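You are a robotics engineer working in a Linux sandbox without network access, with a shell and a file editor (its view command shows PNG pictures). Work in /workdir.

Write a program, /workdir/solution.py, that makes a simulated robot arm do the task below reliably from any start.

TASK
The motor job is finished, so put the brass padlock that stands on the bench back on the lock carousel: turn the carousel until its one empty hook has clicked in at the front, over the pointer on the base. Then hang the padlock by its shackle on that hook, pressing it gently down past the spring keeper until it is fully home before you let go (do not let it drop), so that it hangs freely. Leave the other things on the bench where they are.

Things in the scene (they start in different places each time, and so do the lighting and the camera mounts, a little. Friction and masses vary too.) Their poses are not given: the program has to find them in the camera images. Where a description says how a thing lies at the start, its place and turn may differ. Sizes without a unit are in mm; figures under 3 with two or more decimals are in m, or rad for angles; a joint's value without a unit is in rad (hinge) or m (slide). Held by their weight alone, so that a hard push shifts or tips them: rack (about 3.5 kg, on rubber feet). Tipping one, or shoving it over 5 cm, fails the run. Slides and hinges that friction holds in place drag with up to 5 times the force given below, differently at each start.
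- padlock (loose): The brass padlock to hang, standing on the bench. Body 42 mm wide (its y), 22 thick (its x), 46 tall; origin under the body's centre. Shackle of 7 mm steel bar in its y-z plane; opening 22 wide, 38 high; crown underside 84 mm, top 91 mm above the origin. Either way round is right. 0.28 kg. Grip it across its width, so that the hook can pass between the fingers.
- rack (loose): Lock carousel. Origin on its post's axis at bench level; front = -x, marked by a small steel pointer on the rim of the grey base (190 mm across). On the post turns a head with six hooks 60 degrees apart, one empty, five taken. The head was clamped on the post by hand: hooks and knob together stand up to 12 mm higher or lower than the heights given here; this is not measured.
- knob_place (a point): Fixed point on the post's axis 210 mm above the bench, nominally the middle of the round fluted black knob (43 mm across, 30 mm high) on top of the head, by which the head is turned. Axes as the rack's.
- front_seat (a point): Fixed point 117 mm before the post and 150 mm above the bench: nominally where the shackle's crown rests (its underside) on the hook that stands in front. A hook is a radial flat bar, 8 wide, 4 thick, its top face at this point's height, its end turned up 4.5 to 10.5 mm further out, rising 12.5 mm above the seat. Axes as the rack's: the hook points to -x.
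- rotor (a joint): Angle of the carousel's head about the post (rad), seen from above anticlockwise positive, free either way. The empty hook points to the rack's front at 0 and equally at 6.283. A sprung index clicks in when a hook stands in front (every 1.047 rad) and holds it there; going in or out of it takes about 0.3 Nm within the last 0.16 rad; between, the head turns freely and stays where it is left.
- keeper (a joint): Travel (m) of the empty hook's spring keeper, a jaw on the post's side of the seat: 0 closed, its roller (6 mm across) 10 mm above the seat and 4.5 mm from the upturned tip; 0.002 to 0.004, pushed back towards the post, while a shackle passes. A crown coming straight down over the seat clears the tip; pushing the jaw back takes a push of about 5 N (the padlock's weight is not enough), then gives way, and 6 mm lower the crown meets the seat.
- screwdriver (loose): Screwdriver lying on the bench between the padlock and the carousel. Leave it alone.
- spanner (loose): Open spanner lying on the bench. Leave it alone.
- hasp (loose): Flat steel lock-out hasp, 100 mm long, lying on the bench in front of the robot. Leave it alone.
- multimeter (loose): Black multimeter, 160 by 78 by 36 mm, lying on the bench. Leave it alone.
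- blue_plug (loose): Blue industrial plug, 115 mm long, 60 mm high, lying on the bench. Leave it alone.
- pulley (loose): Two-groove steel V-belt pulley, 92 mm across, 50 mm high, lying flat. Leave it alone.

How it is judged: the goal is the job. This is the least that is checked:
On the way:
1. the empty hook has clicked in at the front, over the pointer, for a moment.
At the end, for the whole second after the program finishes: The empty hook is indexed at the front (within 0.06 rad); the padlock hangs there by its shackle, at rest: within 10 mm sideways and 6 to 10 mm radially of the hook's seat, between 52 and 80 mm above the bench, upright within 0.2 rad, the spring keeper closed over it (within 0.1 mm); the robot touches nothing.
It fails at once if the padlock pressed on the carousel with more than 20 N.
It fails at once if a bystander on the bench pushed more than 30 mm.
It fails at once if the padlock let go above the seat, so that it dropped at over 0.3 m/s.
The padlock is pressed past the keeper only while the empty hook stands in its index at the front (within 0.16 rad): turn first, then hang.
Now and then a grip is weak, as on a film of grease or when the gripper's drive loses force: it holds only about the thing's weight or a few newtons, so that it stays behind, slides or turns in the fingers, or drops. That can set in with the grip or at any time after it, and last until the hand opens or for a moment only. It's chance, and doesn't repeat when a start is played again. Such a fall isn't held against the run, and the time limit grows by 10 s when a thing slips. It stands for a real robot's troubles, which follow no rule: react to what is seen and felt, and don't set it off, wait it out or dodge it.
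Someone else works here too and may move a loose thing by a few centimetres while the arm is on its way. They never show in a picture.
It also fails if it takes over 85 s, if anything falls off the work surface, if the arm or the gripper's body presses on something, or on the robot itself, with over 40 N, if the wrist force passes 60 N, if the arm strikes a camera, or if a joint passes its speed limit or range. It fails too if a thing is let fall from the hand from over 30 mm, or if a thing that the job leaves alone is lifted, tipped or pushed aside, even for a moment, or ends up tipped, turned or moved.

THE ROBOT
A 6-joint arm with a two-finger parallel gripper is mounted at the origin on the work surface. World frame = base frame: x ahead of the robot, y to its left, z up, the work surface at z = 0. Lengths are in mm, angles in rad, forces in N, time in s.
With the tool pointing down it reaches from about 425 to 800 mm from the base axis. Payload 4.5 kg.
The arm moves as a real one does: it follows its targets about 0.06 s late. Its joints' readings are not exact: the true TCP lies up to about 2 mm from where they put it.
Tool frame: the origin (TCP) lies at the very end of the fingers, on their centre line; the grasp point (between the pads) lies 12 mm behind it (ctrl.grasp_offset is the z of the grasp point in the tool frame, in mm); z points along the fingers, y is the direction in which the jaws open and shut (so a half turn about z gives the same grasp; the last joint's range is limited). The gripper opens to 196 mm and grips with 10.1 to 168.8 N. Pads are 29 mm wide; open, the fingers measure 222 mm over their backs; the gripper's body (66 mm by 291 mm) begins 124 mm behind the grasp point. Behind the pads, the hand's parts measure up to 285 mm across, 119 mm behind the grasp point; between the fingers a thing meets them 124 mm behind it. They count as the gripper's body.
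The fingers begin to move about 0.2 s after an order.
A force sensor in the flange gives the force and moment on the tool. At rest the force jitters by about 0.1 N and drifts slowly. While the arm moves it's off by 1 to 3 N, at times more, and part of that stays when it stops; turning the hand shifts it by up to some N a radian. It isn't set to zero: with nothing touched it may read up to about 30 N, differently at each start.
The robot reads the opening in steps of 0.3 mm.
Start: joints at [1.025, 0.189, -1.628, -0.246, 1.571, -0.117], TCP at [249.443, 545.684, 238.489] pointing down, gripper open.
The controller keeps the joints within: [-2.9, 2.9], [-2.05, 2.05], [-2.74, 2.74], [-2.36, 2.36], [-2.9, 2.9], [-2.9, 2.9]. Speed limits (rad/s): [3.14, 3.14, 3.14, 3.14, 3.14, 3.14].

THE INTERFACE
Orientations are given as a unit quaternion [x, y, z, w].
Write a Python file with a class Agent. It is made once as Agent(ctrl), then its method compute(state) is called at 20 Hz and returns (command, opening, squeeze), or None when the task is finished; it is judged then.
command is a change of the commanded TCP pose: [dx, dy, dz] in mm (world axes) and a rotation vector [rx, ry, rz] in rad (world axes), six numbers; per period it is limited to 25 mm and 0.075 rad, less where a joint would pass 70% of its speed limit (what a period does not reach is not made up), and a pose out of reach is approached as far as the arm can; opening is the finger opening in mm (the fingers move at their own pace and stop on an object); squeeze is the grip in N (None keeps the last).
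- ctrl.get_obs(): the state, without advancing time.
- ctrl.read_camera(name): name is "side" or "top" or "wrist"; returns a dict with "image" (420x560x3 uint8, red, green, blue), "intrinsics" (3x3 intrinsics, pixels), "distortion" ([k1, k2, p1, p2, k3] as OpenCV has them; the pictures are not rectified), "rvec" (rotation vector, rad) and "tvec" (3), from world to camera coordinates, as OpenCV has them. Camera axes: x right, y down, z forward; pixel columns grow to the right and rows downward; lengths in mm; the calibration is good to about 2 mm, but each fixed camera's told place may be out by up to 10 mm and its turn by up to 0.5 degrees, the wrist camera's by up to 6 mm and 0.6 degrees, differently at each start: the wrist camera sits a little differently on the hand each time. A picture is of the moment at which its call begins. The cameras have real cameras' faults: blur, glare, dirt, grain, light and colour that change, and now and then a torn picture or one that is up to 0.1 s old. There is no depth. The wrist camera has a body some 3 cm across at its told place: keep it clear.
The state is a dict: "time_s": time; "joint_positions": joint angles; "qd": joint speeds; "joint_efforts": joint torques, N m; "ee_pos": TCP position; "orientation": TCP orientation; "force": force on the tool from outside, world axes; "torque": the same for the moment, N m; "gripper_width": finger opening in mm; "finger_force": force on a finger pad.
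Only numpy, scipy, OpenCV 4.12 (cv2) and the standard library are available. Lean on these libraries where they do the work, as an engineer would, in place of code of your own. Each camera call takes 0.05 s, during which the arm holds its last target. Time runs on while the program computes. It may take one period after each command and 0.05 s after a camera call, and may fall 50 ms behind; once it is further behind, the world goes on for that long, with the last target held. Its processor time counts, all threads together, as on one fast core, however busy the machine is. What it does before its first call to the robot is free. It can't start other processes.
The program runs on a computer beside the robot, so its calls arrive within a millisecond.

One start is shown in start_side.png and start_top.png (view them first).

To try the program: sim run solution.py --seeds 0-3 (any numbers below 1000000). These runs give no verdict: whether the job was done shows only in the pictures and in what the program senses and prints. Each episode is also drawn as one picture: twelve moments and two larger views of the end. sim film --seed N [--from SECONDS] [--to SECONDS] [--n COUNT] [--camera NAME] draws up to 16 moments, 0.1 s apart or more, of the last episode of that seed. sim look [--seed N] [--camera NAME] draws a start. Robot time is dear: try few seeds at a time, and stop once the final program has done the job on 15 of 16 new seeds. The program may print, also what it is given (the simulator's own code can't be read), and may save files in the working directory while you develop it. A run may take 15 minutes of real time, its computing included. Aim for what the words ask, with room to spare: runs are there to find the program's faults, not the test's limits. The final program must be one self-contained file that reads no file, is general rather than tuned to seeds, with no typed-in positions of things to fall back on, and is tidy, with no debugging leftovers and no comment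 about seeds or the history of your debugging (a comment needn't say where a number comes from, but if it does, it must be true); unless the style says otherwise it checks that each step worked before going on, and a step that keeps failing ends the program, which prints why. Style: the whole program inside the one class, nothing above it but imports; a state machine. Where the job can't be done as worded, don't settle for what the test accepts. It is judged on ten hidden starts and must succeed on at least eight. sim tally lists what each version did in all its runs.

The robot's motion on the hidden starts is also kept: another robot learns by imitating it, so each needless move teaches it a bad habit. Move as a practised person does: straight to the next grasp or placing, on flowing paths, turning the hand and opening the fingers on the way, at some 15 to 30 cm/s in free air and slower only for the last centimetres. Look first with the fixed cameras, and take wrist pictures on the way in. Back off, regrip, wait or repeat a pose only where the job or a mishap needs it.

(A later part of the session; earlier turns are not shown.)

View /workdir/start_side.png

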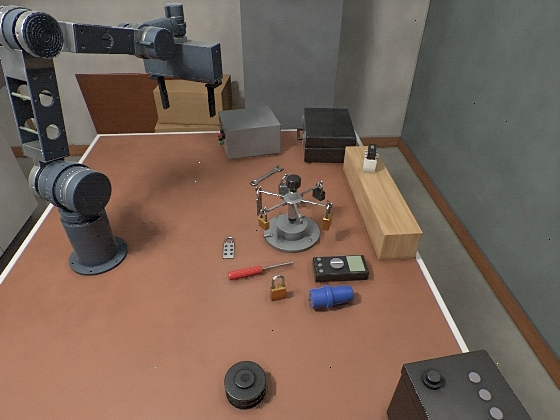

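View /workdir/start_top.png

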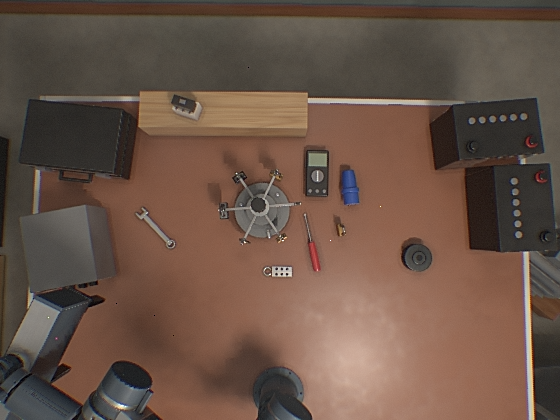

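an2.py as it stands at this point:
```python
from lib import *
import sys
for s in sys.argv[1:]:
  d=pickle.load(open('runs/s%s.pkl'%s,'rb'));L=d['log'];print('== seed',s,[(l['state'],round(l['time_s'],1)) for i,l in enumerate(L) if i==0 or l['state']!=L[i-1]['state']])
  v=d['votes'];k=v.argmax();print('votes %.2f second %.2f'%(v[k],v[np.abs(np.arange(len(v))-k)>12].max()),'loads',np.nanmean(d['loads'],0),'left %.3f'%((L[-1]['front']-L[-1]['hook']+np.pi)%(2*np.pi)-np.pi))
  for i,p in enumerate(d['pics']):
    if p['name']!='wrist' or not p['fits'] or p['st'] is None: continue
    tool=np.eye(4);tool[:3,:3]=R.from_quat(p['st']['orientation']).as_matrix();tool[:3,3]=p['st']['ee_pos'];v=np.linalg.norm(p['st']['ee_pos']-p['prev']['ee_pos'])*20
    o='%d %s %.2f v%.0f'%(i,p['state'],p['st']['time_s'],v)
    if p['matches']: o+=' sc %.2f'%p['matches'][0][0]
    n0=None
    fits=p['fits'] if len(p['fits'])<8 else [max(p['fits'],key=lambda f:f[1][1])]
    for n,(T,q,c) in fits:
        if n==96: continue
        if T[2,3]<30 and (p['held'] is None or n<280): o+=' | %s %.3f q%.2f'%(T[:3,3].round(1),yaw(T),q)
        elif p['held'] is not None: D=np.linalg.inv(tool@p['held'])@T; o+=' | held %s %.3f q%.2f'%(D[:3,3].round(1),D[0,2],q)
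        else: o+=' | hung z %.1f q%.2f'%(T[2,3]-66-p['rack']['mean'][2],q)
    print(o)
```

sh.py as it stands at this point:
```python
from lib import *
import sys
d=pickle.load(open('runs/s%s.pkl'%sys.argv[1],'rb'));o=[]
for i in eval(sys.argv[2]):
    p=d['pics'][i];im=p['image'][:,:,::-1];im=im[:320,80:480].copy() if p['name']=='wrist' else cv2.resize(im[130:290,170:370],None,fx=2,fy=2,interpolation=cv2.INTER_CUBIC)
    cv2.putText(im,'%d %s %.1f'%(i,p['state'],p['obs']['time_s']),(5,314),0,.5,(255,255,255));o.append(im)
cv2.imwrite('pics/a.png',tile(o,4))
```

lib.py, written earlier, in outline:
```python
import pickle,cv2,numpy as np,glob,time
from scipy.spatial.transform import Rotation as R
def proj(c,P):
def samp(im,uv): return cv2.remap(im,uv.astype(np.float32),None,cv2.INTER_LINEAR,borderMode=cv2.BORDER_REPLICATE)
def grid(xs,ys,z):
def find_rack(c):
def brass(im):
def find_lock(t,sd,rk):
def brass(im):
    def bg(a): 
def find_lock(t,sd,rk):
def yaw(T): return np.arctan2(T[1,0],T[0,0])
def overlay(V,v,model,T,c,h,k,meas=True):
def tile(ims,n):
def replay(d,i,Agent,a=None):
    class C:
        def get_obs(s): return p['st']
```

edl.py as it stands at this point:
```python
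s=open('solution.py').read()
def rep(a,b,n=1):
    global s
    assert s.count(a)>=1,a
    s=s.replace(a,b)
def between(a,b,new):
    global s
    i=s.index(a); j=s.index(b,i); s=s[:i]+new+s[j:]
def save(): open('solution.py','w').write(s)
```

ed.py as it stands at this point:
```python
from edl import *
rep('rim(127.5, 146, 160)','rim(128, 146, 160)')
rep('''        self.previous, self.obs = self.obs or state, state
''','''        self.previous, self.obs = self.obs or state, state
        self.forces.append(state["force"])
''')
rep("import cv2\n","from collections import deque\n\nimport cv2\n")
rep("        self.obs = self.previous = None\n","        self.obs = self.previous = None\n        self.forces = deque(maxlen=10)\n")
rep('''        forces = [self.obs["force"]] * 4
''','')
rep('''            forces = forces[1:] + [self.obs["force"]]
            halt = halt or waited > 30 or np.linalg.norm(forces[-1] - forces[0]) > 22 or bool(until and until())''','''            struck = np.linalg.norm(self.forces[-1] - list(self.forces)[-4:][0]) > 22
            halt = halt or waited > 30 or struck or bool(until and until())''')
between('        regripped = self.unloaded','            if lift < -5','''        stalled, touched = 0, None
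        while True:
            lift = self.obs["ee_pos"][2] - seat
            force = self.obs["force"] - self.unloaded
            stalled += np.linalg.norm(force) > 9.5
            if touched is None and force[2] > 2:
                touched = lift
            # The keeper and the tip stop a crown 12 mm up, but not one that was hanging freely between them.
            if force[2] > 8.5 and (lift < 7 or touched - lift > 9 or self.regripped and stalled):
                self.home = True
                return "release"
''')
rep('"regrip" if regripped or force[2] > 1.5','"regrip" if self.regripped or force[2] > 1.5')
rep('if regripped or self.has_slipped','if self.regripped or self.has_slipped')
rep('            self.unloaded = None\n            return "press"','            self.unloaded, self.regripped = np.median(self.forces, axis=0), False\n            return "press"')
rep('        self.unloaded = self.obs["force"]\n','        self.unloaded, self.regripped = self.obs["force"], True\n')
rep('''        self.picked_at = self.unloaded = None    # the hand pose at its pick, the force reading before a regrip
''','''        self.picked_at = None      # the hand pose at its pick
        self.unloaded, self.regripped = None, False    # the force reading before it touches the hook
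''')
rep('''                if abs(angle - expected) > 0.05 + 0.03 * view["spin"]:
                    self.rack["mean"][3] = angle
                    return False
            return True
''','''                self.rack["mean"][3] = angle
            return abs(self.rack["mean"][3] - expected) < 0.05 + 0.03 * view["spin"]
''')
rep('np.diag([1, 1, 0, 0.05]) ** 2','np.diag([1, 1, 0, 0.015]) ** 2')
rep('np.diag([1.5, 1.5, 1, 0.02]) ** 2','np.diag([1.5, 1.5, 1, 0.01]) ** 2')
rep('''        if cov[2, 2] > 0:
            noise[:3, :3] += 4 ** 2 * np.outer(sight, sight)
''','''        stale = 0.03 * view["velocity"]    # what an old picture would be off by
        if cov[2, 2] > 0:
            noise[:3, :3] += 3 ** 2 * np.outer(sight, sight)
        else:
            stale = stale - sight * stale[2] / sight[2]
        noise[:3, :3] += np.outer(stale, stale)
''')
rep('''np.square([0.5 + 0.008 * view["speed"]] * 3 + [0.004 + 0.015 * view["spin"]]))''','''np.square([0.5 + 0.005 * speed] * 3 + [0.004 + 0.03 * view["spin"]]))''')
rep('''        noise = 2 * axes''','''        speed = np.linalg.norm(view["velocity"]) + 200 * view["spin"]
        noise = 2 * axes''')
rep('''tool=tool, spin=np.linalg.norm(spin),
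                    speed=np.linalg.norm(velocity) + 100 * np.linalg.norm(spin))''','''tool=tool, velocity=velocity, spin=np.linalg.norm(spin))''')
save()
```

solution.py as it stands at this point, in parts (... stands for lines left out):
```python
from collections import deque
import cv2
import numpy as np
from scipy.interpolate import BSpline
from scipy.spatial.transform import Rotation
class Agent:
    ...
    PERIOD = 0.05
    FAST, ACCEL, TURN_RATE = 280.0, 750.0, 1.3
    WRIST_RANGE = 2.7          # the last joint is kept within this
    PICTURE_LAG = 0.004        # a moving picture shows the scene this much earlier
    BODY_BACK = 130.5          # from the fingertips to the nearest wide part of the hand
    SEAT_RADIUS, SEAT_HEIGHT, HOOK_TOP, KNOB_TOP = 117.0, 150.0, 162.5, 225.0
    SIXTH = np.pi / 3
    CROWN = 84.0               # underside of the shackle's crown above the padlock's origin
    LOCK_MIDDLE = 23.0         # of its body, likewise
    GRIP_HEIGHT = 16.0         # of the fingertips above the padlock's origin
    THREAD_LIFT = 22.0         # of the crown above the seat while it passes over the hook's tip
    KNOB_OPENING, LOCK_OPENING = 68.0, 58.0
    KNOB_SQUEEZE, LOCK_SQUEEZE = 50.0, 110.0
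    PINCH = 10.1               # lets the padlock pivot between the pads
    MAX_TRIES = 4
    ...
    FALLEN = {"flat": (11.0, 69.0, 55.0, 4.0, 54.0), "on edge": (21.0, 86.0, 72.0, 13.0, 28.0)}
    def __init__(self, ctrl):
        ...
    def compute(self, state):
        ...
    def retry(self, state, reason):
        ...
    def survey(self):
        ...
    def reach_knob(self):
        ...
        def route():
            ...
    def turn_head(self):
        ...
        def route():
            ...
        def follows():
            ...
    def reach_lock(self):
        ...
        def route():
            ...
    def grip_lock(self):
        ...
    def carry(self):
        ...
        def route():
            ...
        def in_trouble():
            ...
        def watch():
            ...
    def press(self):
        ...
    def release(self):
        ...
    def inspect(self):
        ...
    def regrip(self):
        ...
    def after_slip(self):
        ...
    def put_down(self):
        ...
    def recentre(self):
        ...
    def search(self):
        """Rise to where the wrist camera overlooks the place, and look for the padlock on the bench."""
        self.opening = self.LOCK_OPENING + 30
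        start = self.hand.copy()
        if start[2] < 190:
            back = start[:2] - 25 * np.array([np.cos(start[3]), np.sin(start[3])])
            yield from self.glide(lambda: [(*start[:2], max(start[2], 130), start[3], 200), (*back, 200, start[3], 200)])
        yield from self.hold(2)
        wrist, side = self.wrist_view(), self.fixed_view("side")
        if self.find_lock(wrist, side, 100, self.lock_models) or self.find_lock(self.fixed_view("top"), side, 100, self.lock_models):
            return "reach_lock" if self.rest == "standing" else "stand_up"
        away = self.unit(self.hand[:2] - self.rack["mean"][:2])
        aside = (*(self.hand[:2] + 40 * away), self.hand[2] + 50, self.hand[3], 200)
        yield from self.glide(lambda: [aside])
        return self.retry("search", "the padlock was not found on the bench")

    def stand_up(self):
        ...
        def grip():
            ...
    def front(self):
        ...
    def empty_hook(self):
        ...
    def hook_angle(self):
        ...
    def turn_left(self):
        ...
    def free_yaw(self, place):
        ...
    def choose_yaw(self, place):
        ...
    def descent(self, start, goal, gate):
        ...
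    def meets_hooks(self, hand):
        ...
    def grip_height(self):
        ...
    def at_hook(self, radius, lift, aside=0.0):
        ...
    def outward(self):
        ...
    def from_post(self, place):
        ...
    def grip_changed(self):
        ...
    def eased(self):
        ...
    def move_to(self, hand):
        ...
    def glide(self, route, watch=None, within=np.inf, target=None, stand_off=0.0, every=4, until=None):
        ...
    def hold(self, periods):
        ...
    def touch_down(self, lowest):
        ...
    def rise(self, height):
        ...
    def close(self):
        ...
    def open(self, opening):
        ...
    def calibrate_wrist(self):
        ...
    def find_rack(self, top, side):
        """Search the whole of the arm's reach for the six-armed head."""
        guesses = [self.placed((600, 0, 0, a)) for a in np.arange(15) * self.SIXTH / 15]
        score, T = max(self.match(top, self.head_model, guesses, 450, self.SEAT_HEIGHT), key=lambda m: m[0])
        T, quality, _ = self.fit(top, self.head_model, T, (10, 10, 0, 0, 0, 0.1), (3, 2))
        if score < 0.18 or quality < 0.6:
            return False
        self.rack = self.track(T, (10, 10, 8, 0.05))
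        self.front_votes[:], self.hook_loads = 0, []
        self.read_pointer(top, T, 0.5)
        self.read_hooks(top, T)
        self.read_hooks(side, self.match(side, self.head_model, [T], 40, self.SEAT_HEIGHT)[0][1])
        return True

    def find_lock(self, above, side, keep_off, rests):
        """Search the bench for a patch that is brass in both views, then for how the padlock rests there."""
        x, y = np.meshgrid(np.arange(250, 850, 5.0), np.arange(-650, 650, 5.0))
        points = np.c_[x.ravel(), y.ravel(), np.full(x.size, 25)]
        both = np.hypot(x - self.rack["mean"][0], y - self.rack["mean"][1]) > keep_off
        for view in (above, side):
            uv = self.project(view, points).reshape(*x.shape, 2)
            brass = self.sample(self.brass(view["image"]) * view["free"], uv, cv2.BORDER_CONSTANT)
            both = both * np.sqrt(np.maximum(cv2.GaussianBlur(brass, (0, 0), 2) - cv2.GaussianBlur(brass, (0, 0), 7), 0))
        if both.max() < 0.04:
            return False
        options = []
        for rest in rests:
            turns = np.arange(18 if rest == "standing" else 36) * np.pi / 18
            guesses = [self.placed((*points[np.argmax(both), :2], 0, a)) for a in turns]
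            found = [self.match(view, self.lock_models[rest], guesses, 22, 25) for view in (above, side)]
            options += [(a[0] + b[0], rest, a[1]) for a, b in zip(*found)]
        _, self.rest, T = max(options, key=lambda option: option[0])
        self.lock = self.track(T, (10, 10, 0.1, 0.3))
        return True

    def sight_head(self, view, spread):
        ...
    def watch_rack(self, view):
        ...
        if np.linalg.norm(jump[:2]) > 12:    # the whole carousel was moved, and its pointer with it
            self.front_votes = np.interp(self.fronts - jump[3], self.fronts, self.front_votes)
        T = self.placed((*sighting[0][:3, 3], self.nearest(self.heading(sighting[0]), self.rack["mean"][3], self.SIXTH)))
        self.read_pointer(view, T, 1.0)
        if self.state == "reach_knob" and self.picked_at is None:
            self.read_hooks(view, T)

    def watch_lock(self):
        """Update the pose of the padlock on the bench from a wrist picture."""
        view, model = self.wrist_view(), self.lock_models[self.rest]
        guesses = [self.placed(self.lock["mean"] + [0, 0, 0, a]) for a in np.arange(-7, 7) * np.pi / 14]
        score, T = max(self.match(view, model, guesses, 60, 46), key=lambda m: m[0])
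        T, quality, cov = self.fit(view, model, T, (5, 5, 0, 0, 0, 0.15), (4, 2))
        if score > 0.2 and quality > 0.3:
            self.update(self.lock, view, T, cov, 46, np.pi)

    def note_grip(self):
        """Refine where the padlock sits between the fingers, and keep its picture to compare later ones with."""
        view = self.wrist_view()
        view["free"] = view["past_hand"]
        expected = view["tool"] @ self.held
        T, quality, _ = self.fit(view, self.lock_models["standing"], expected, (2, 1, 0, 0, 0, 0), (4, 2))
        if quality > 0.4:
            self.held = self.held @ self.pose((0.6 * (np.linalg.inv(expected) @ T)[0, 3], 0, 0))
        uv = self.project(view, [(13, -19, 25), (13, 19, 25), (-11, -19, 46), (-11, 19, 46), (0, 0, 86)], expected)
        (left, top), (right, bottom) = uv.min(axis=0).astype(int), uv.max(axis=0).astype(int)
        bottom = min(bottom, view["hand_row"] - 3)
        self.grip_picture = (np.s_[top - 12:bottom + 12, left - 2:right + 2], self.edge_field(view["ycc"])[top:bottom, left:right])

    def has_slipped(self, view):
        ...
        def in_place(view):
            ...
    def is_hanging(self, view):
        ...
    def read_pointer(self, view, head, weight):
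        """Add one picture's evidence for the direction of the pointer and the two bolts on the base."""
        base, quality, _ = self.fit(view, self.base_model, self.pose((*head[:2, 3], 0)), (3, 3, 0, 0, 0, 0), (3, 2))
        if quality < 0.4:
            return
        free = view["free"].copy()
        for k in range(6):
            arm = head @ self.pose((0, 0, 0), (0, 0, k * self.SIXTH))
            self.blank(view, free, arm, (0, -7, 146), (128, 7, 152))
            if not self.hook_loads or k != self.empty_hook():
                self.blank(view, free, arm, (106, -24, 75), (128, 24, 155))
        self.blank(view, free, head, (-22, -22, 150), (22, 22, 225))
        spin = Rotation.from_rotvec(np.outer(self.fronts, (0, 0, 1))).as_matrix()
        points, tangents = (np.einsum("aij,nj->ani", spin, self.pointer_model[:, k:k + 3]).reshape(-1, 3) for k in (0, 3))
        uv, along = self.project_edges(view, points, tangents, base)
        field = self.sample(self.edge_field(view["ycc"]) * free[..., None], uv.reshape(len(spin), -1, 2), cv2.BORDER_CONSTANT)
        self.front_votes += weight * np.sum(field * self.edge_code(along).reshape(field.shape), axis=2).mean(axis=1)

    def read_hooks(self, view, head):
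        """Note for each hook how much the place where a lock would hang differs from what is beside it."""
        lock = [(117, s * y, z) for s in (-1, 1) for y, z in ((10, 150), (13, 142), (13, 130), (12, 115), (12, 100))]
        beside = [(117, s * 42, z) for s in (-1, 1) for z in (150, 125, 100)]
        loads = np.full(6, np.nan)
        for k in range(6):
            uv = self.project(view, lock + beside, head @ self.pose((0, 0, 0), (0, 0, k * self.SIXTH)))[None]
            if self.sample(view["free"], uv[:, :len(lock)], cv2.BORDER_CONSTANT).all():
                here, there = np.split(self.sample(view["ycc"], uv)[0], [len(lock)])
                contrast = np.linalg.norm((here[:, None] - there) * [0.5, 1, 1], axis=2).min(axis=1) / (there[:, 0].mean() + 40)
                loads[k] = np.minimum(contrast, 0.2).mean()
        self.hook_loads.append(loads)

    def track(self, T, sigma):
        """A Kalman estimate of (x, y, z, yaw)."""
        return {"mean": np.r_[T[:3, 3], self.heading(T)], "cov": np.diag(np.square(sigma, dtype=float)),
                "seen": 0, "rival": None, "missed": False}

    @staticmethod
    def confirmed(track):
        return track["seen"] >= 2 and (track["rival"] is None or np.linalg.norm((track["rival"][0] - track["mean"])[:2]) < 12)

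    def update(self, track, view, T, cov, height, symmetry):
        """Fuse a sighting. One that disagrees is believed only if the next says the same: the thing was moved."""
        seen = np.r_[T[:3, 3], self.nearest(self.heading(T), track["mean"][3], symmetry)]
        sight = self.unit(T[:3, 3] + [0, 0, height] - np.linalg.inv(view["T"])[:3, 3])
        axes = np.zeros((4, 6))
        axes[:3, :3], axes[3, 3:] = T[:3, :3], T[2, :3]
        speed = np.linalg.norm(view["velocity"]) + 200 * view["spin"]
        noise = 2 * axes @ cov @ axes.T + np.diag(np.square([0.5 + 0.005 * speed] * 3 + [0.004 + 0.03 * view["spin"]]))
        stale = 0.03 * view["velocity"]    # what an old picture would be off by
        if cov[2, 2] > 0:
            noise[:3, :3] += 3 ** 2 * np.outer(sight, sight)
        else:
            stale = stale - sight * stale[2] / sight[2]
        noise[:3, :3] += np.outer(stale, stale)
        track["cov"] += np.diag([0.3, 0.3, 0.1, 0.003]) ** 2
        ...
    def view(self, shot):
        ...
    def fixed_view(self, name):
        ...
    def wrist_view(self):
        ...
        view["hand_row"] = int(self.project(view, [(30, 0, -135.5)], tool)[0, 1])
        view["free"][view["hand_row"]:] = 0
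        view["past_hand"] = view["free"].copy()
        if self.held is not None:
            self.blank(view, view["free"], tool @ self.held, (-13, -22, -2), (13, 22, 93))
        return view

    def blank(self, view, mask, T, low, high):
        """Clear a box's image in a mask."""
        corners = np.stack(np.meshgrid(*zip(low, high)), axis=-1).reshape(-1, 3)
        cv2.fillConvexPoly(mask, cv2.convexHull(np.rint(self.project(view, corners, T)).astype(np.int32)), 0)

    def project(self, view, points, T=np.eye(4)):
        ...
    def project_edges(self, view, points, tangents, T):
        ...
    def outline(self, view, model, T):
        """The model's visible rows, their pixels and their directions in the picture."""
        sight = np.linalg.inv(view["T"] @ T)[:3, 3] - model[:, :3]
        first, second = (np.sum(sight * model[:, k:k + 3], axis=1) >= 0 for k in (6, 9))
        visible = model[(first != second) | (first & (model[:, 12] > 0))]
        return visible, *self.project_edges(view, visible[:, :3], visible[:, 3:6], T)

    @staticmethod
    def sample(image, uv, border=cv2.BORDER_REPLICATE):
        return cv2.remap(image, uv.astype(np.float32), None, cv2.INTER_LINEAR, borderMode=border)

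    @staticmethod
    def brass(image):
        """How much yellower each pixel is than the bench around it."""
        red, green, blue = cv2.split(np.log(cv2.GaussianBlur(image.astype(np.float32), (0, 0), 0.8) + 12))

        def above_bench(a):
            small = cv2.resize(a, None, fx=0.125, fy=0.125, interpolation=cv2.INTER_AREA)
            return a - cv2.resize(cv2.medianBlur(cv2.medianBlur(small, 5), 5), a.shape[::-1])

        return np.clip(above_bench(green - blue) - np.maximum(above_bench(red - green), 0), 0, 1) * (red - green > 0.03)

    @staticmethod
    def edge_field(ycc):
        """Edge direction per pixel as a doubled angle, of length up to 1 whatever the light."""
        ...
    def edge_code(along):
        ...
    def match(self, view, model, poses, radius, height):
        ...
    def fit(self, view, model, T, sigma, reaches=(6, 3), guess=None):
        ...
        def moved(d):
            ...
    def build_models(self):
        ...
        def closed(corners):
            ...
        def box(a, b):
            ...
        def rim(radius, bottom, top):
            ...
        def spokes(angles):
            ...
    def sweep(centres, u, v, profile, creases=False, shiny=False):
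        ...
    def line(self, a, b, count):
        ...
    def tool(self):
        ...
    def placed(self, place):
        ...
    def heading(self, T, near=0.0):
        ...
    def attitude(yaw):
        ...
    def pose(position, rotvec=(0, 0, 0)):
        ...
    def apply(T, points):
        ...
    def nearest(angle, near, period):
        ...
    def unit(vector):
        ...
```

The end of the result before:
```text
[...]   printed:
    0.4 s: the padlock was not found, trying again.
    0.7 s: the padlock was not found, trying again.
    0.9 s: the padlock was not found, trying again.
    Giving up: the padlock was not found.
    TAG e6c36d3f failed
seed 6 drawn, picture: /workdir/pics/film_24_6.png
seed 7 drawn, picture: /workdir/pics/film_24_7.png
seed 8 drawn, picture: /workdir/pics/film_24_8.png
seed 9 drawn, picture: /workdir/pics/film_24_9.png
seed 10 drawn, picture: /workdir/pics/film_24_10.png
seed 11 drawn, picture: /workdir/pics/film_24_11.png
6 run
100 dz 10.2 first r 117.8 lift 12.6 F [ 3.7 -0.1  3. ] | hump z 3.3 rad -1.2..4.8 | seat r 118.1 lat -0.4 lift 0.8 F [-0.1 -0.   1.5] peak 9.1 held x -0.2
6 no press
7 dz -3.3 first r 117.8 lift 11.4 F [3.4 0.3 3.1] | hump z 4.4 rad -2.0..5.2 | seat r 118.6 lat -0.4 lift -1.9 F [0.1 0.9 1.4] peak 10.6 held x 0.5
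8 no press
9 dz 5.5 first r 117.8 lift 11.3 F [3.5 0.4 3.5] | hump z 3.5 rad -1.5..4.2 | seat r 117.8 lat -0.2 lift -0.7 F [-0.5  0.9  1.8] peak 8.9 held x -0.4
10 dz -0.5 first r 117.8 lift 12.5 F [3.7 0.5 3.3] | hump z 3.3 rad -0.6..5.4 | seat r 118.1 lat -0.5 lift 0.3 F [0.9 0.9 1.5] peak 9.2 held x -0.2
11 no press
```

```bash
cd /workdir; python3 an2.py 6 8 7| grep -v -e reach_knob\  -e turn_head\  | cut -c1-220; python3 sh.py 6 "[1,2,14,16,18,20,22,24]"; cp pics/a.png pics/b.png;  python3 sh.py 8 "[13,14,15,16,17,18,19,20,21,22,23,24]"; python3 -c "
from lib import *
d=pickle.load(open('runs/s11.pkl','rb'));a=np.hstack([d['pics'][i]['image'][:,:,::-1] for i in (1,2)]);a=cv2.resize(a,(1600,600))
cv2.imwrite('pics/a.png',np.vstack([a,cv2.imread('pics/b.png'),cv2.imread('pics/a.png')]))"
```

View /workdir/pics/a.png

```text
== seed 6 [('reach_knob', 0.0), ('turn_head', 4.5), ('reach_lock', 7.4), ('search', 12.2), ('reach_lock', 13.1), ('search', 16.2), ('reach_lock', 17.1), ('search', 20.2), ('reach_lock', 21.0), ('failed', 24.2)]
votes 2.60 second -0.16 loads [0.068 0.18  0.18  0.13  0.156 0.169] left 0.001
13 reach_lock 8.97 v149 sc 0.38 | [ 494.8 -205.1    0. ] -0.041 q0.56
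14 reach_lock 9.22 v132 sc 0.35 | [ 494.6 -204.6    0. ] -0.044 q0.55
15 reach_lock 9.47 v140 sc 0.39 | [ 494.6 -204.5    0. ] -0.022 q0.56
16 reach_lock 9.72 v167 sc 0.41 | [ 494.4 -203.9    0. ] 0.026 q0.51
17 reach_lock 9.97 v186 sc 0.36 | [ 506.7 -145.5    0. ] -1.481 q0.31
18 reach_lock 10.22 v112 sc 0.41 | [ 524.6 -144.6    0. ] -1.521 q0.28
19 reach_lock 10.47 v2 sc 0.41 | [ 519.8 -145.1    0. ] -1.504 q0.26
20 reach_lock 10.72 v2 sc 0.42 | [ 520.6 -144.9    0. ] -1.505 q0.28
21 reach_lock 10.97 v1 sc 0.40 | [ 523.9 -144.8    0. ] -1.518 q0.27
22 reach_lock 11.22 v0 sc 0.40 | [ 522.2 -144.9    0. ] -1.516 q0.26
23 reach_lock 11.47 v0 sc 0.40 | [ 524.4 -144.7    0. ] -1.517 q0.27
24 reach_lock 11.72 v0 sc 0.41 | [ 524.8 -144.8    0. ] -1.499 q0.26
25 reach_lock 11.97 v0 sc 0.40 | [ 522.6 -145.     0. ] -1.519 q0.24
28 reach_lock 13.56 v111 sc 0.39 | [ 526.8 -143.7    0. ] -1.468 q0.45
29 reach_lock 13.81 v223 sc 0.34 | [ 496.8 -145.8    0. ] -1.470 q0.34
30 reach_lock 14.06 v177 sc 0.36 | [ 525.7 -144.3    0. ] -1.490 q0.24
31 reach_lock 14.31 v70 sc 0.39 | [ 524.  -144.6    0. ] -1.494 q0.26
32 reach_lock 14.56 v1 sc 0.40 | [ 524.7 -144.5    0. ] -1.515 q0.28
33 reach_lock 14.81 v0 sc 0.38 | [ 525.5 -144.7    0. ] -1.519 q0.27
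34 reach_lock 15.06 v1 sc 0.38 | [ 524.9 -144.6    0. ] -1.459 q0.26
35 reach_lock 15.31 v0 sc 0.38 | [ 525.4 -144.3    0. ] -1.482 q0.26
36 reach_lock 15.56 v0 sc 0.38 | [ 526.3 -144.5    0. ] -1.508 q0.29
37 reach_lock 15.81 v0 sc 0.38 | [ 525.9 -144.7    0. ] -1.505 q0.27
38 reach_lock 16.06 v0 sc 0.39 | [ 521.7 -145.1    0. ] -1.499 q0.22
41 reach_lock 17.52 v111 sc 0.37 | [ 526.5 -143.6    0. ] -1.475 q0.46
42 reach_lock 17.77 v223 sc 0.34 | [ 498.4 -145.6    0. ] -1.468 q0.30
43 reach_lock 18.02 v177 sc 0.36 | [ 525.  -144.4    0. ] -1.512 q0.29
44 reach_lock 18.27 v70 sc 0.38 | [ 525.8 -144.5    0. ] -1.451 q0.27
45 reach_lock 18.52 v1 sc 0.38 | [ 525.  -144.7    0. ] -1.491 q0.28
46 reach_lock 18.77 v0 sc 0.38 | [ 524.5 -144.7    0. ] -1.507 q0.28
47 reach_lock 19.02 v0 sc 0.38 | [ 524.4 -144.7    0. ] -1.508 q0.25
48 reach_lock 19.27 v0 sc 0.38 | [ 525.7 -144.7    0. ] -1.525 q0.28
49 reach_lock 19.52 v1 sc 0.37 | [ 494.7 -204.5    0. ] -0.008 q0.49
50 reach_lock 19.77 v1 sc 0.39 | [ 521.5 -145.1    0. ] -1.510 q0.24
51 reach_lock 20.02 v2 sc 0.39 | [ 521.6 -144.9    0. ] -1.498 q0.25
54 reach_lock 21.51 v112 sc 0.36 | [ 526.9 -143.8    0. ] -1.471 q0.45
55 reach_lock 21.76 v223 sc 0.35 | [ 494.6 -145.8    0. ] -1.467 q0.35
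56 reach_lock 22.01 v177 sc 0.36 | [ 525.2 -144.4    0. ] -1.484 q0.26
57 reach_lock 22.26 v69 sc 0.38 | [ 524.4 -144.9    0. ] -1.479 q0.24
58 reach_lock 22.51 v1 sc 0.40 | [ 524.1 -144.7    0. ] -1.498 q0.29
59 reach_lock 22.76 v0 sc 0.39 | [ 524.5 -144.5    0. ] -1.495 q0.27
60 reach_lock 23.01 v0 sc 0.40 | [ 519.4 -145.4    0. ] -1.464 q0.24
61 reach_lock 23.26 v0 sc 0.39 | [ 523.4 -144.9    0. ] -1.486 q0.25
62 reach_lock 23.51 v0 sc 0.40 | [ 524.4 -144.6    0. ] -1.514 q0.28
63 reach_lock 23.76 v0 sc 0.39 | [ 524.6 -144.7    0. ] -1.505 q0.30
64 reach_lock 24.01 v0 sc 0.40 | [ 524.9 -144.7    0. ] -1.500 q0.25
== seed 8 [('reach_knob', 0.0), ('turn_head', 4.2), ('reach_lock', 7.0), ('search', 10.4), ('reach_lock', 10.6), ('search', 10.8), ('reach_lock', 11.0), ('search', 13.1), ('reach_lock', 13.3), ('failed', 15.5)]
votes 1.75 second -0.05 loads [0.184 0.186 0.183 0.162 0.16  0.048] left -0.000
13 reach_lock 8.50 v247 sc 0.53 | [ 457.8 -104.7    0. ] -1.619 q0.32
14 reach_lock 8.75 v232 sc 0.57 | [ 457.6 -108.6    0. ] -1.606 q0.31
15 reach_lock 9.00 v152 sc 0.31 | [ 456.6 -110.1    0. ] -1.658 q0.28
16 reach_lock 9.25 v167 sc 0.30 | [ 456.7 -111.6    0. ] -1.656 q0.33
17 reach_lock 9.50 v184 sc 0.31 | [ 456.9 -112.5    0. ] -1.597 q0.30
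18 reach_lock 9.75 v139 sc 0.29 | [ 457.1 -111.8    0. ] -1.644 q0.31
19 reach_lock 10.00 v115 sc 0.31 | [ 456.7 -112.7    0. ] -1.591 q0.38
24 reach_lock 11.42 v0 sc 0.48 | [ 440.8 -114.7    0. ] -1.564 q0.29
25 reach_lock 11.67 v0 sc 0.49 | [ 454.  -115.6    0. ] -1.563 q0.28
26 reach_lock 11.92 v0 sc 0.50 | [ 454.2 -115.6    0. ] -1.570 q0.26
27 reach_lock 12.17 v0 sc 0.50 | [ 453.8 -115.6    0. ] -1.567 q0.27
28 reach_lock 12.42 v0 sc 0.50 | [ 453.8 -115.6    0. ] -1.579 q0.28
29 reach_lock 12.67 v0 sc 0.50 | [ 454.2 -115.7    0. ] -1.575 q0.30
30 reach_lock 12.92 v0 sc 0.50 | [ 453.5 -115.7    0. ] -1.577 q0.29
33 reach_lock 13.78 v0 sc 0.54 | [ 453.1 -114.7    0. ] -1.580 q0.29
34 reach_lock 14.03 v0 sc 0.50 | [ 451.1 -114.6    0. ] -1.574 q0.28
35 reach_lock 14.28 v0 sc 0.49 | [ 451.  -114.4    0. ] -1.582 q0.28
36 reach_lock 14.53 v0 sc 0.49 | [ 450.6 -114.5    0. ] -1.578 q0.29
37 reach_lock 14.78 v0 sc 0.49 | [ 451.1 -114.5    0. ] -1.585 q0.28
38 reach_lock 15.03 v0 sc 0.49 | [ 451.2 -114.5    0. ] -1.582 q0.28
39 reach_lock 15.28 v0 sc 0.49 | [ 451.6 -114.5    0. ] -1.582 q0.28
== seed 7 [('reach_knob', 0.0), ('turn_head', 4.6), ('reach_lock', 6.5), ('grip_lock', 11.1), ('carry', 11.5), ('after_slip', 13.9), ('put_down', 14.0), ('reach_lock', 18.3), ('grip_lock', 18.9), ('carry', 19.3), ('press
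votes 1.57 second -0.37 loads [0.145 0.043 0.168 0.181 0.131 0.133] left 0.005
12 reach_lock 9.13 v219 sc 0.41 | [ 374.2 -291.1    0. ] -0.991 q0.43
13 reach_lock 9.38 v219 sc 0.47 | [ 380.9 -287.4    0. ] -0.993 q0.44
14 reach_lock 9.63 v202 sc 0.43 | [ 378.7 -287.7    0. ] -1.059 q0.41
15 reach_lock 9.88 v188 sc 0.35 | [ 377.8 -286.1    0. ] -0.991 q0.41
16 reach_lock 10.13 v171 sc 0.46 | [ 377.2 -287.5    0. ] -0.967 q0.57
17 reach_lock 10.38 v143 sc 0.47 | [ 377.2 -287.6    0. ] -0.972 q0.63
18 reach_lock 10.63 v119 sc 0.53 | [ 377.4 -287.5    0. ] -0.976 q0.62
19 grip_lock 11.53 v0 | held [-0.2  0.7 -0. ] 0.000 q0.74
21 carry 13.43 v242 sc 0.30 | held [190.1 106.8 -90.4] -0.001 q0.31
22 carry 13.68 v249 sc 0.32 | held [195.3  46.2 -87.2] -0.001 q0.49
24 reach_lock 18.48 v2 sc 0.52 | [ 378.9 -287.4    0. ] -0.976 q0.69
25 reach_lock 18.73 v1 sc 0.51 | [ 379.  -287.5    0. ] -0.974 q0.72
26 grip_lock 19.28 v0 | held [-0.1  0.7  0. ] -0.000 q0.72
28 carry 21.18 v243 sc 0.31 | held [191.7  91.2 -89. ] 0.000 q0.28
29 carry 21.43 v205 sc 0.35 | held [194.1  46.6 -77.7] 0.001 q0.45
30 carry 21.68 v147 sc 0.52 | held [185.4  11.5 -91. ] 0.002 q0.44
31 carry 21.93 v106 sc 0.60 | held [166.   -1.6 -91. ] 0.001 q0.52
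32 carry 22.18 v83 sc 0.61 | held [148.2  -1.1 -90.7] 0.001 q0.53
33 inspect 25.98 v40 sc 0.57 | [653.3 103.1  -4.9] 1.925 q0.57 | hung z -12.2 q0.50
```

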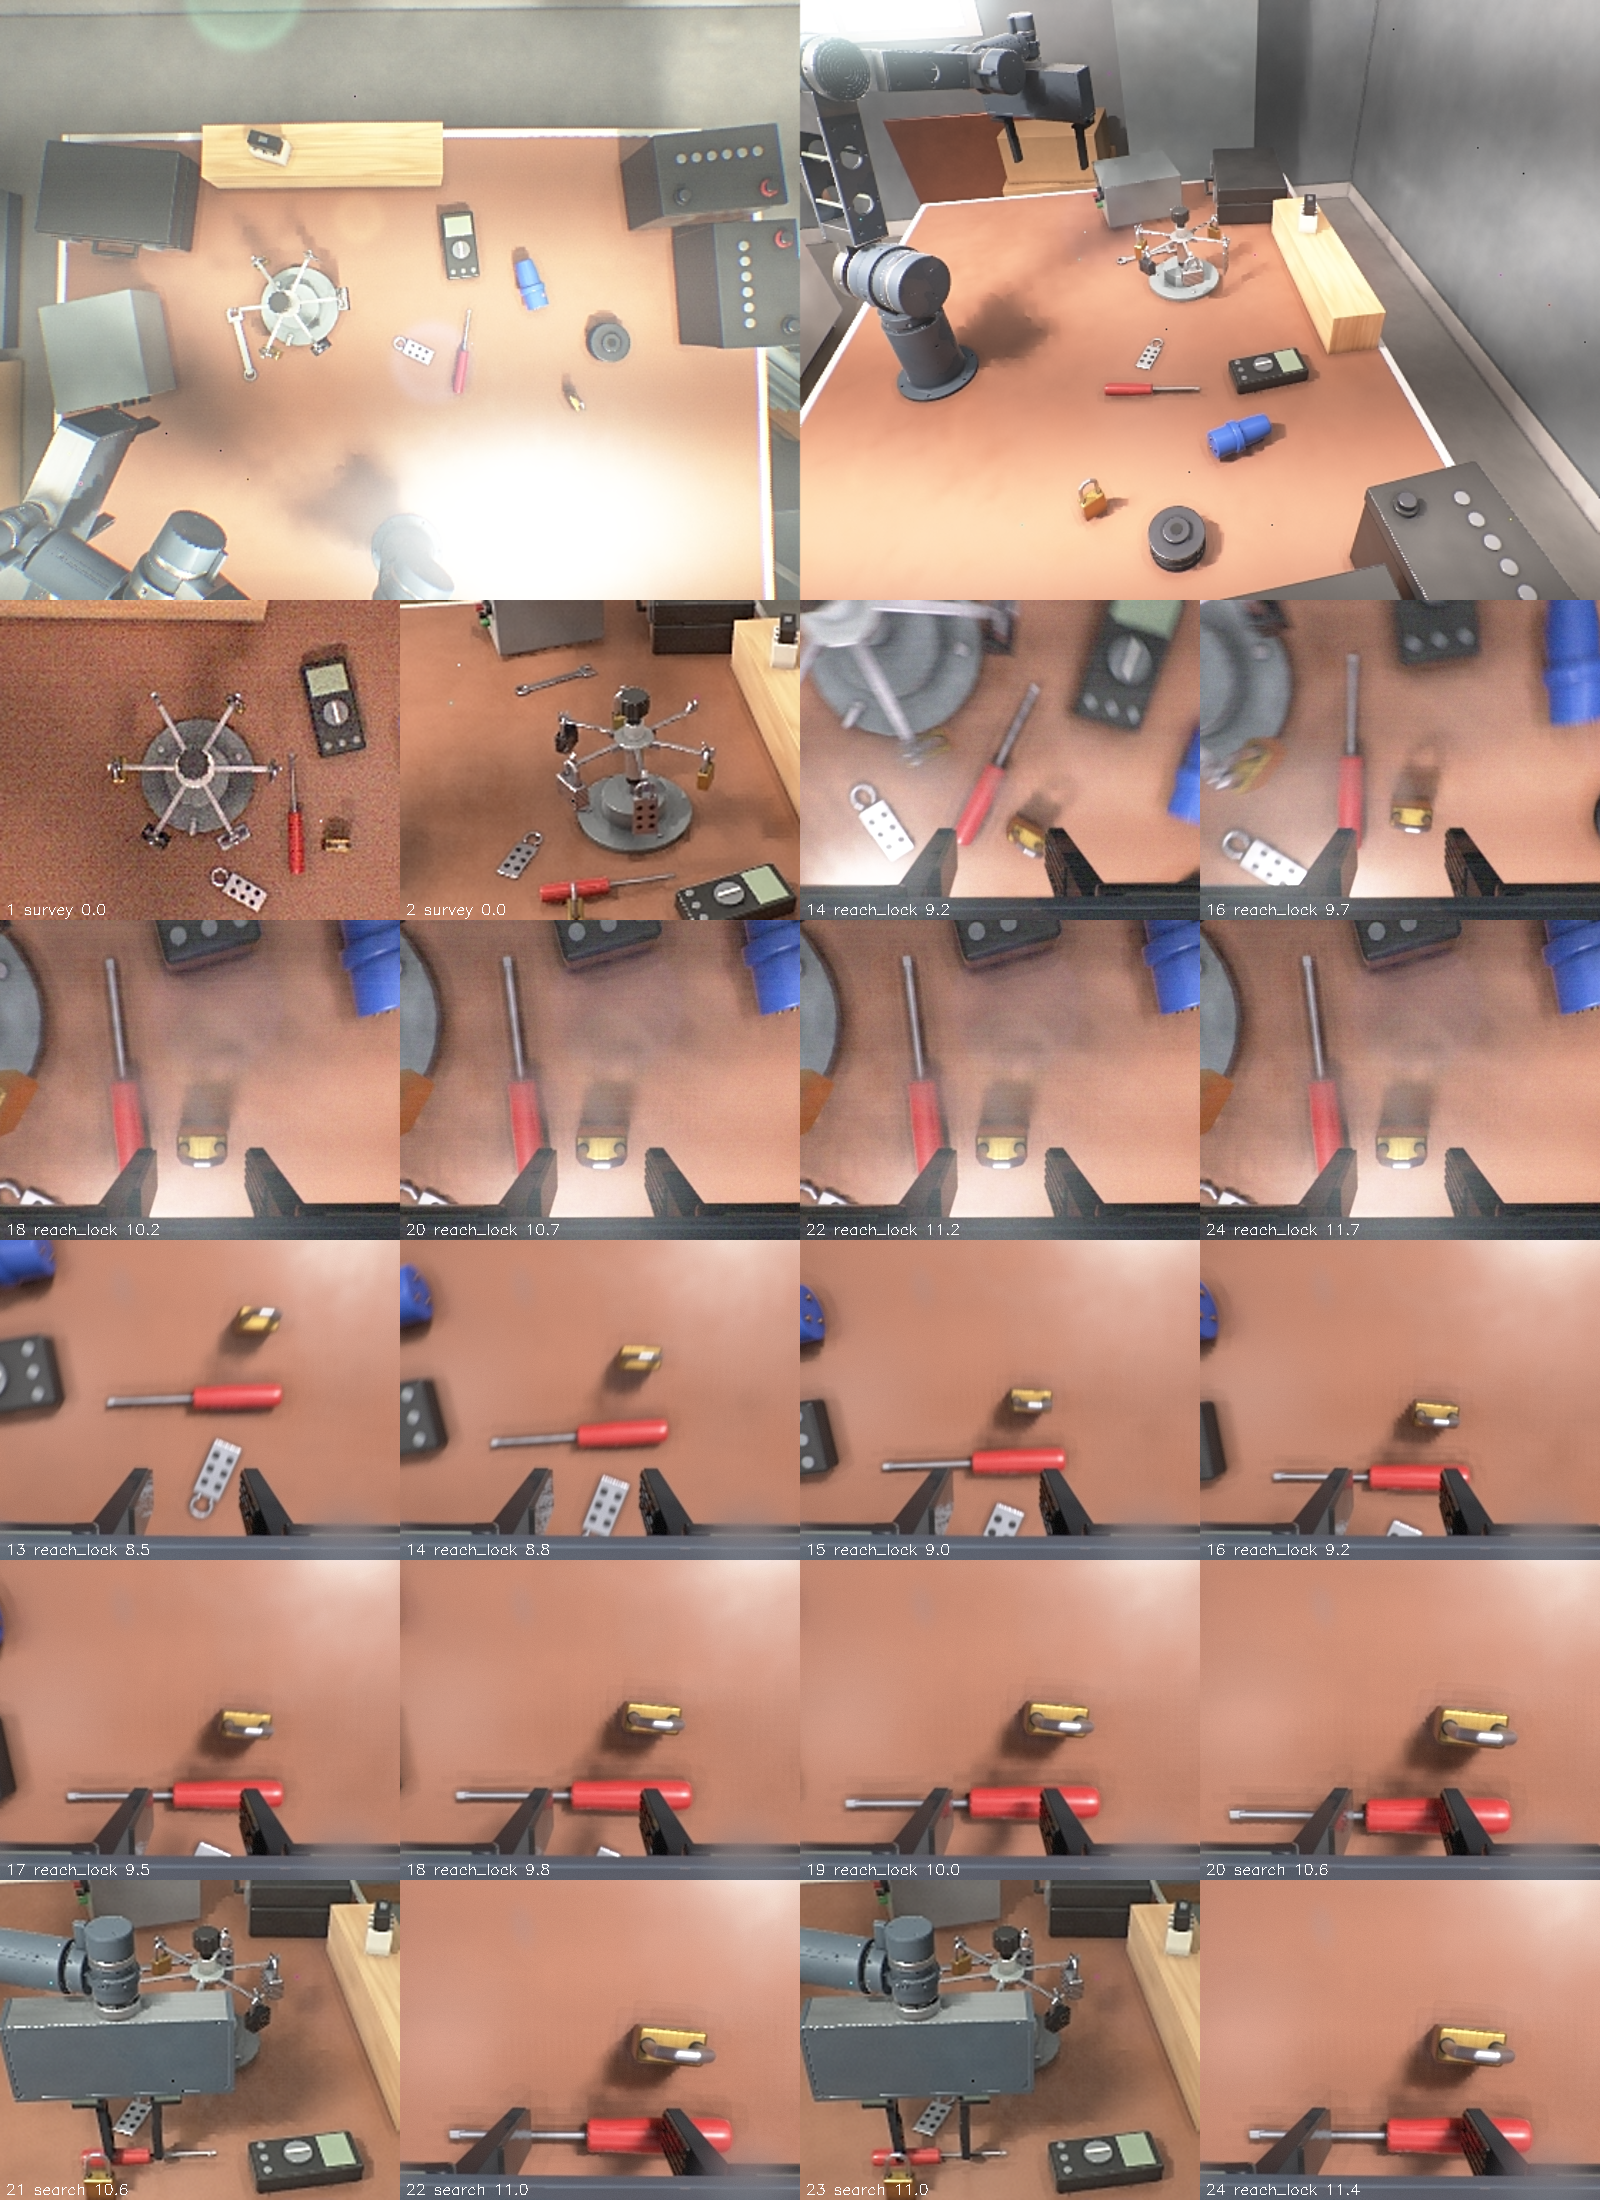

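```bash
cd /workdir; cat > ed.py <<'E'
from edl import *
between('    @staticmethod\n    def brass(','    @staticmethod\n    def edge_field','''    @staticmethod
    def brass(image):
        """How much yellower each pixel is than the bench around it, unless it is greenish."""
        red, green, blue = cv2.split(cv2.log(cv2.GaussianBlur(image, (0, 0), 0.8).astype(np.float32) + 12))

        def above_bench(a):
            small = cv2.resize(a, None, fx=1 / 14, fy=1 / 14, interpolation=cv2.INTER_AREA)
            return a - cv2.resize(cv2.medianBlur(cv2.medianBlur(small, 5), 5), a.shape[::-1])

        warm = (red - green > 0.03) | (image[..., 0] > 240)
        return np.clip(above_bench(green - blue) - 2 * np.maximum(above_bench(red - green), 0), 0, 0.6) * warm

''')
between('    def find_lock(','        options = []','''    def brass_spots(self, view, x, y, height):
        """How much a level grid of 5 mm, as seen in a picture, looks like a padlock-sized patch of brass."""
        uv = self.project(view, np.c_[x.ravel(), y.ravel(), np.full(x.size, height)]).reshape(*x.shape, 2)
        brass = self.sample(self.brass(view["image"]) * view["free"], uv, cv2.BORDER_CONSTANT)
        return np.maximum(cv2.GaussianBlur(brass, (0, 0), 2) - cv2.GaussianBlur(brass, (0, 0), 7), 0)

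    def find_lock(self, above, side, keep_off, rests):
        """Search the bench for a patch that is brass in both views, then for how the padlock rests there."""
        x, y = np.meshgrid(np.arange(250, 850, 5.0), np.arange(-650, 650, 5.0))
        first, second = (self.brass_spots(view, x, y, 25) for view in (above, side))
        both = np.sqrt(first * second) * (np.hypot(x - self.rack["mean"][0], y - self.rack["mean"][1]) > keep_off)
        if both.max() < 0.02:
            return False
        spot = x.flat[np.argmax(both)], y.flat[np.argmax(both)]
''')
rep('(*points[np.argmax(both), :2], 0, a)','(*spot, 0, a)')
between('    def watch_lock(','    def note_grip(','''    def watch_lock(self):
        """Update the pose of the padlock on the bench from a wrist picture: colour finds it, edges place it."""
        view, model = self.wrist_view(), self.lock_models[self.rest]
        self.hide_locks(view, view["free"], self.placed(self.rack["mean"]))
        x, y = np.meshgrid(*(c + np.arange(-75, 76, 5.0) for c in self.lock["mean"][:2]))
        spots = self.brass_spots(view, x, y, 22 if self.rest == "flat" else 42)
        if spots.max() < 0.025:
            return
        spot = x.flat[np.argmax(spots)], y.flat[np.argmax(spots)]
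        guesses = [self.placed((*spot, 0, self.lock["mean"][3] + a)) for a in np.arange(-8, 8) * np.pi / 16]
        score, T = max(self.match(view, model, guesses, 12, 46), key=lambda m: m[0])
        T, quality, cov = self.fit(view, model, T, (5, 5, 0, 0, 0, 0.15), (4, 2))
        if score > 0.18 and quality > 0.33:
            self.update(self.lock, view, T, cov, 46, np.pi)

''')
rep('''            arm = head @ self.pose((0, 0, 0), (0, 0, k * self.SIXTH))
            self.blank(view, free, arm, (0, -7, 146), (128, 7, 152))
            if not self.hook_loads or k != self.empty_hook():
                self.blank(view, free, arm, (106, -24, 75), (128, 24, 155))
''','''            self.blank(view, free, head @ self.placed((0, 0, 0, k * self.SIXTH)), (0, -7, 146), (128, 7, 152))
        self.hide_locks(view, free, head)
''')
rep('''        self.read_pointer(top, T, 0.5)
        self.read_hooks(top, T)
        self.read_hooks(side, self.match(side, self.head_model, [T], 40, self.SEAT_HEIGHT)[0][1])
''','''        self.read_hooks(top, T)
        self.read_hooks(side, self.match(side, self.head_model, [T], 40, self.SEAT_HEIGHT)[0][1])
        self.read_pointer(top, T, 0.5)
''')
rep('head @ self.pose((0, 0, 0), (0, 0, k * self.SIXTH))','head @ self.placed((0, 0, 0, k * self.SIXTH))')
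rep('''    def blank(self''','''    def hide_locks(self, view, mask, head):
        """Clear the five locks that hang on the carousel in a mask."""
        for k in range(1, 6):
            self.blank(view, mask, head @ self.placed((0, 0, 0, (self.empty_hook() + k) * self.SIXTH)), (105, -25, 65), (129, 25, 155))

    def blank(self''')
rep('''        wrist, side = self.wrist_view(), self.fixed_view("side")
''','''        wrist, side = self.wrist_view(), self.fixed_view("side")
        self.hide_locks(wrist, wrist["free"], self.placed(self.rack["mean"]))
''')
rep('''            struck = np.linalg.norm(self.forces[-1] - list(self.forces)[-4:][0]) > 22
''','''            struck = steps[0, 2] <= 0 and (list(self.forces)[-4:][0] - self.forces[-1]) @ self.unit(steps[0, :3]) > 14
''')
save()
E
python3 ed.py; cat > t14.py <<'E'
from lib import *
from solution import Agent
def top2(m):
    m=m.copy();i,j=np.unravel_index(m.argmax(),m.shape);v=m[i,j];m[max(i-8,0):i+9,max(0,j-8):j+9]=0;return i,j,v,m.max()
a=Agent(None);x,y=np.meshgrid(np.arange(250,850,5.),np.arange(-650,650,5.))
for f in sorted(glob.glob('runs/s*.pkl')):
    d=pickle.load(open(f,'rb'));P=d['pics'];t,s=a.view(P[1]),a.view(P[2]);a.find_rack(t,s)
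    A,B=a.brass_spots(t,x,y,25),a.brass_spots(s,x,y,25);k=np.hypot(x-a.rack['mean'][0],y-a.rack['mean'][1])>150;i,j,v,w=top2(np.sqrt(A*B)*k)
    print(f,x[i,j],y[i,j],'%.3f %.3f top %.3f side %.3f'%(v,w,A[i,j],B[i,j]));o=''
    for n,p in enumerate(P):
        if p['state']!='reach_lock' or n>22: continue
        b=replay(d,n,Agent,a);b.lock['mean'][:2]=x[i,j],y[i,j];v=b.wrist_view();X,Y=np.meshgrid(*(c+np.arange(-75,76,5.) for c in b.lock['mean'][:2]));b.hide_locks(v,v['free'],b.placed(b.rack['mean']))
        I,J,vv,w=top2(b.brass_spots(v,X,Y,42));got=[];b.update=lambda tr,view,T,*r:got.append(T);t0=time.time();b.watch_lock();t0=time.time()-t0
        o+=' [%.2f/%.2f '%(vv,w)+('%.0f,%.0f %.2f d%.0f]'%(*got[0][:2,3],yaw(got[0]),np.hypot(got[0][0,3]-X[I,J],got[0][1,3]-Y[I,J])) if got else '-]')
    print('    ',o,'%.3f'%t0)
E
python3 t14.py; python3 sh.py 7 "[19,20,21,22,23,26,27,28]"
```

View /workdir/pics/a.png

```text
runs/s1.pkl 645.0 -255.0 0.092 0.011 top 0.062 side 0.137
      [0.08/0.00 643,-264 -2.08 d9] [0.07/0.00 644,-264 -2.10 d7] [0.10/0.00 645,-262 -1.98 d5] [0.14/0.01 645,-264 -2.11 d5] [0.14/0.00 645,-263 -2.06 d2] [0.14/0.00 644,-264 -2.05 d1] 0.035
runs/s10.pkl 620.0 -145.0 0.074 0.007 top 0.066 side 0.083
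      [0.11/0.02 624,-161 -0.28 d6] [0.11/0.01 623,-162 -0.21 d3] [0.11/0.02 623,-162 -0.22 d4] [0.12/0.00 623,-163 -0.23 d4] [0.11/0.00 623,-163 -0.23 d4] 0.039
runs/s100.pkl 485.0 -115.0 0.108 0.016 top 0.066 side 0.175
      [0.07/0.02 491,-110 1.86 d11] [0.18/0.02 488,-112 1.85 d4] [0.16/0.02 489,-112 1.85 d4] [0.16/0.00 488,-112 1.85 d4] [0.16/0.00 488,-112 1.86 d4] 0.041
runs/s11.pkl 345.0 -395.0 0.036 0.006 top 0.028 side 0.046
      0.041
runs/s135.pkl 595.0 -230.0 0.091 0.004 top 0.067 side 0.124
      [0.11/0.00 594,-231 -0.02 d2] [0.11/0.00 593,-232 0.05 d4] [0.12/0.00 593,-232 0.03 d4] [0.12/0.00 593,-236 0.04 d2] [0.14/0.00 593,-236 0.05 d2] [0.14/0.01 593,-236 0.06 d2] 0.038
runs/s2.pkl 475.0 -230.0 0.109 0.027 top 0.099 side 0.120
      [0.04/0.01 469,-235 1.08 d11] [0.15/0.01 468,-236 1.07 d2] [0.16/0.01 484,-245 1.09 d1] [0.15/0.00 483,-247 1.07 d2] [0.15/0.00 483,-247 1.08 d3] [0.15/0.00 483,-247 1.06 d2] [0.15/0.00 483,-247 1.07 d2] 0.037
runs/s3.pkl 455.0 -240.0 0.102 0.011 top 0.078 side 0.134
      [0.07/0.00 -] [0.17/0.00 437,-215 0.51 d5] [0.17/0.00 437,-216 0.48 d3] [0.17/0.00 436,-217 0.51 d4] [0.17/0.00 436,-218 0.52 d5] [0.18/0.00 436,-218 0.54 d4] [0.18/0.00 436,-218 0.52 d3] 0.029
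runs/s4.pkl 480.0 -265.0 0.131 0.017 top 0.093 side 0.186
      [0.13/0.00 488,-271 -1.30 d6] [0.10/0.00 -] [0.12/0.00 488,-271 -1.36 d5] [0.16/0.00 488,-270 -1.38 d5] [0.18/0.00 488,-270 -1.37 d2] [0.19/0.00 488,-270 -1.40 d2] [0.19/0.00 488,-270 -1.36 d2] 0.025
runs/s5.pkl 555.0 -335.0 0.102 0.013 top 0.086 side 0.122
      [0.15/0.00 558,-345 -0.54 d5] [0.13/0.00 557,-344 -0.60 d3] [0.14/0.00 556,-344 -0.54 d4] [0.17/0.00 556,-344 -0.55 d4] [0.18/0.00 556,-345 -0.52 d4] [0.19/0.00 556,-345 -0.53 d4] [0.19/0.00 556,-345 -0.53 d1] 0.035
runs/s6.pkl 500.0 -200.0 0.076 0.022 top 0.061 side 0.094
      [0.13/0.01 495,-205 -0.04 d5] [0.14/0.01 495,-205 -0.05 d5] [0.14/0.01 495,-204 -0.02 d1] [0.13/0.01 494,-204 0.03 d1] [0.08/0.01 494,-204 -0.00 d1] [0.09/0.01 494,-205 -0.03 d1] [0.08/0.01 494,-205 0.04 d1] [0.08/0.01 495,-205 -0.02 d0] [0.08/0.01 494,-205 0.03 d1] [0.08/0.01 495,-205 -0.01 d1] 0.028
runs/s7.pkl 380.0 -280.0 0.097 0.010 top 0.068 side 0.138
      [0.12/0.00 381,-286 -1.04 d9] [0.11/0.00 381,-287 -0.98 d5] [0.13/0.00 379,-288 -1.06 d3] [0.15/0.00 378,-286 -0.99 d4] [0.17/0.00 377,-287 -0.97 d4] [0.18/0.00 377,-288 -0.97 d4] [0.18/0.00 377,-287 -0.98 d4] 0.024
runs/s8.pkl 405.0 -185.0 0.114 0.008 top 0.088 side 0.148
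      [0.12/0.00 404,-182 -1.66 d8] [0.09/0.00 404,-182 -1.67 d6] [0.09/0.00 413,-168 -1.76 d8] [0.09/0.00 411,-167 -1.73 d8] [0.09/0.00 411,-168 -1.75 d8] [0.09/0.00 413,-168 -1.74 d8] [0.09/0.00 413,-168 -1.73 d8] 0.027
runs/s9.pkl 540.0 -175.0 0.073 0.033 top 0.041 side 0.129
      [0.00/0.00 -] [0.18/0.00 533,-189 1.83 d2] [0.14/0.00 520,-198 1.74 d2] [0.16/0.00 514,-200 1.71 d1] [0.15/0.00 514,-202 1.70 d2] [0.16/0.00 514,-201 1.71 d2] [0.16/0.00 514,-201 1.71 d2] 0.025
```

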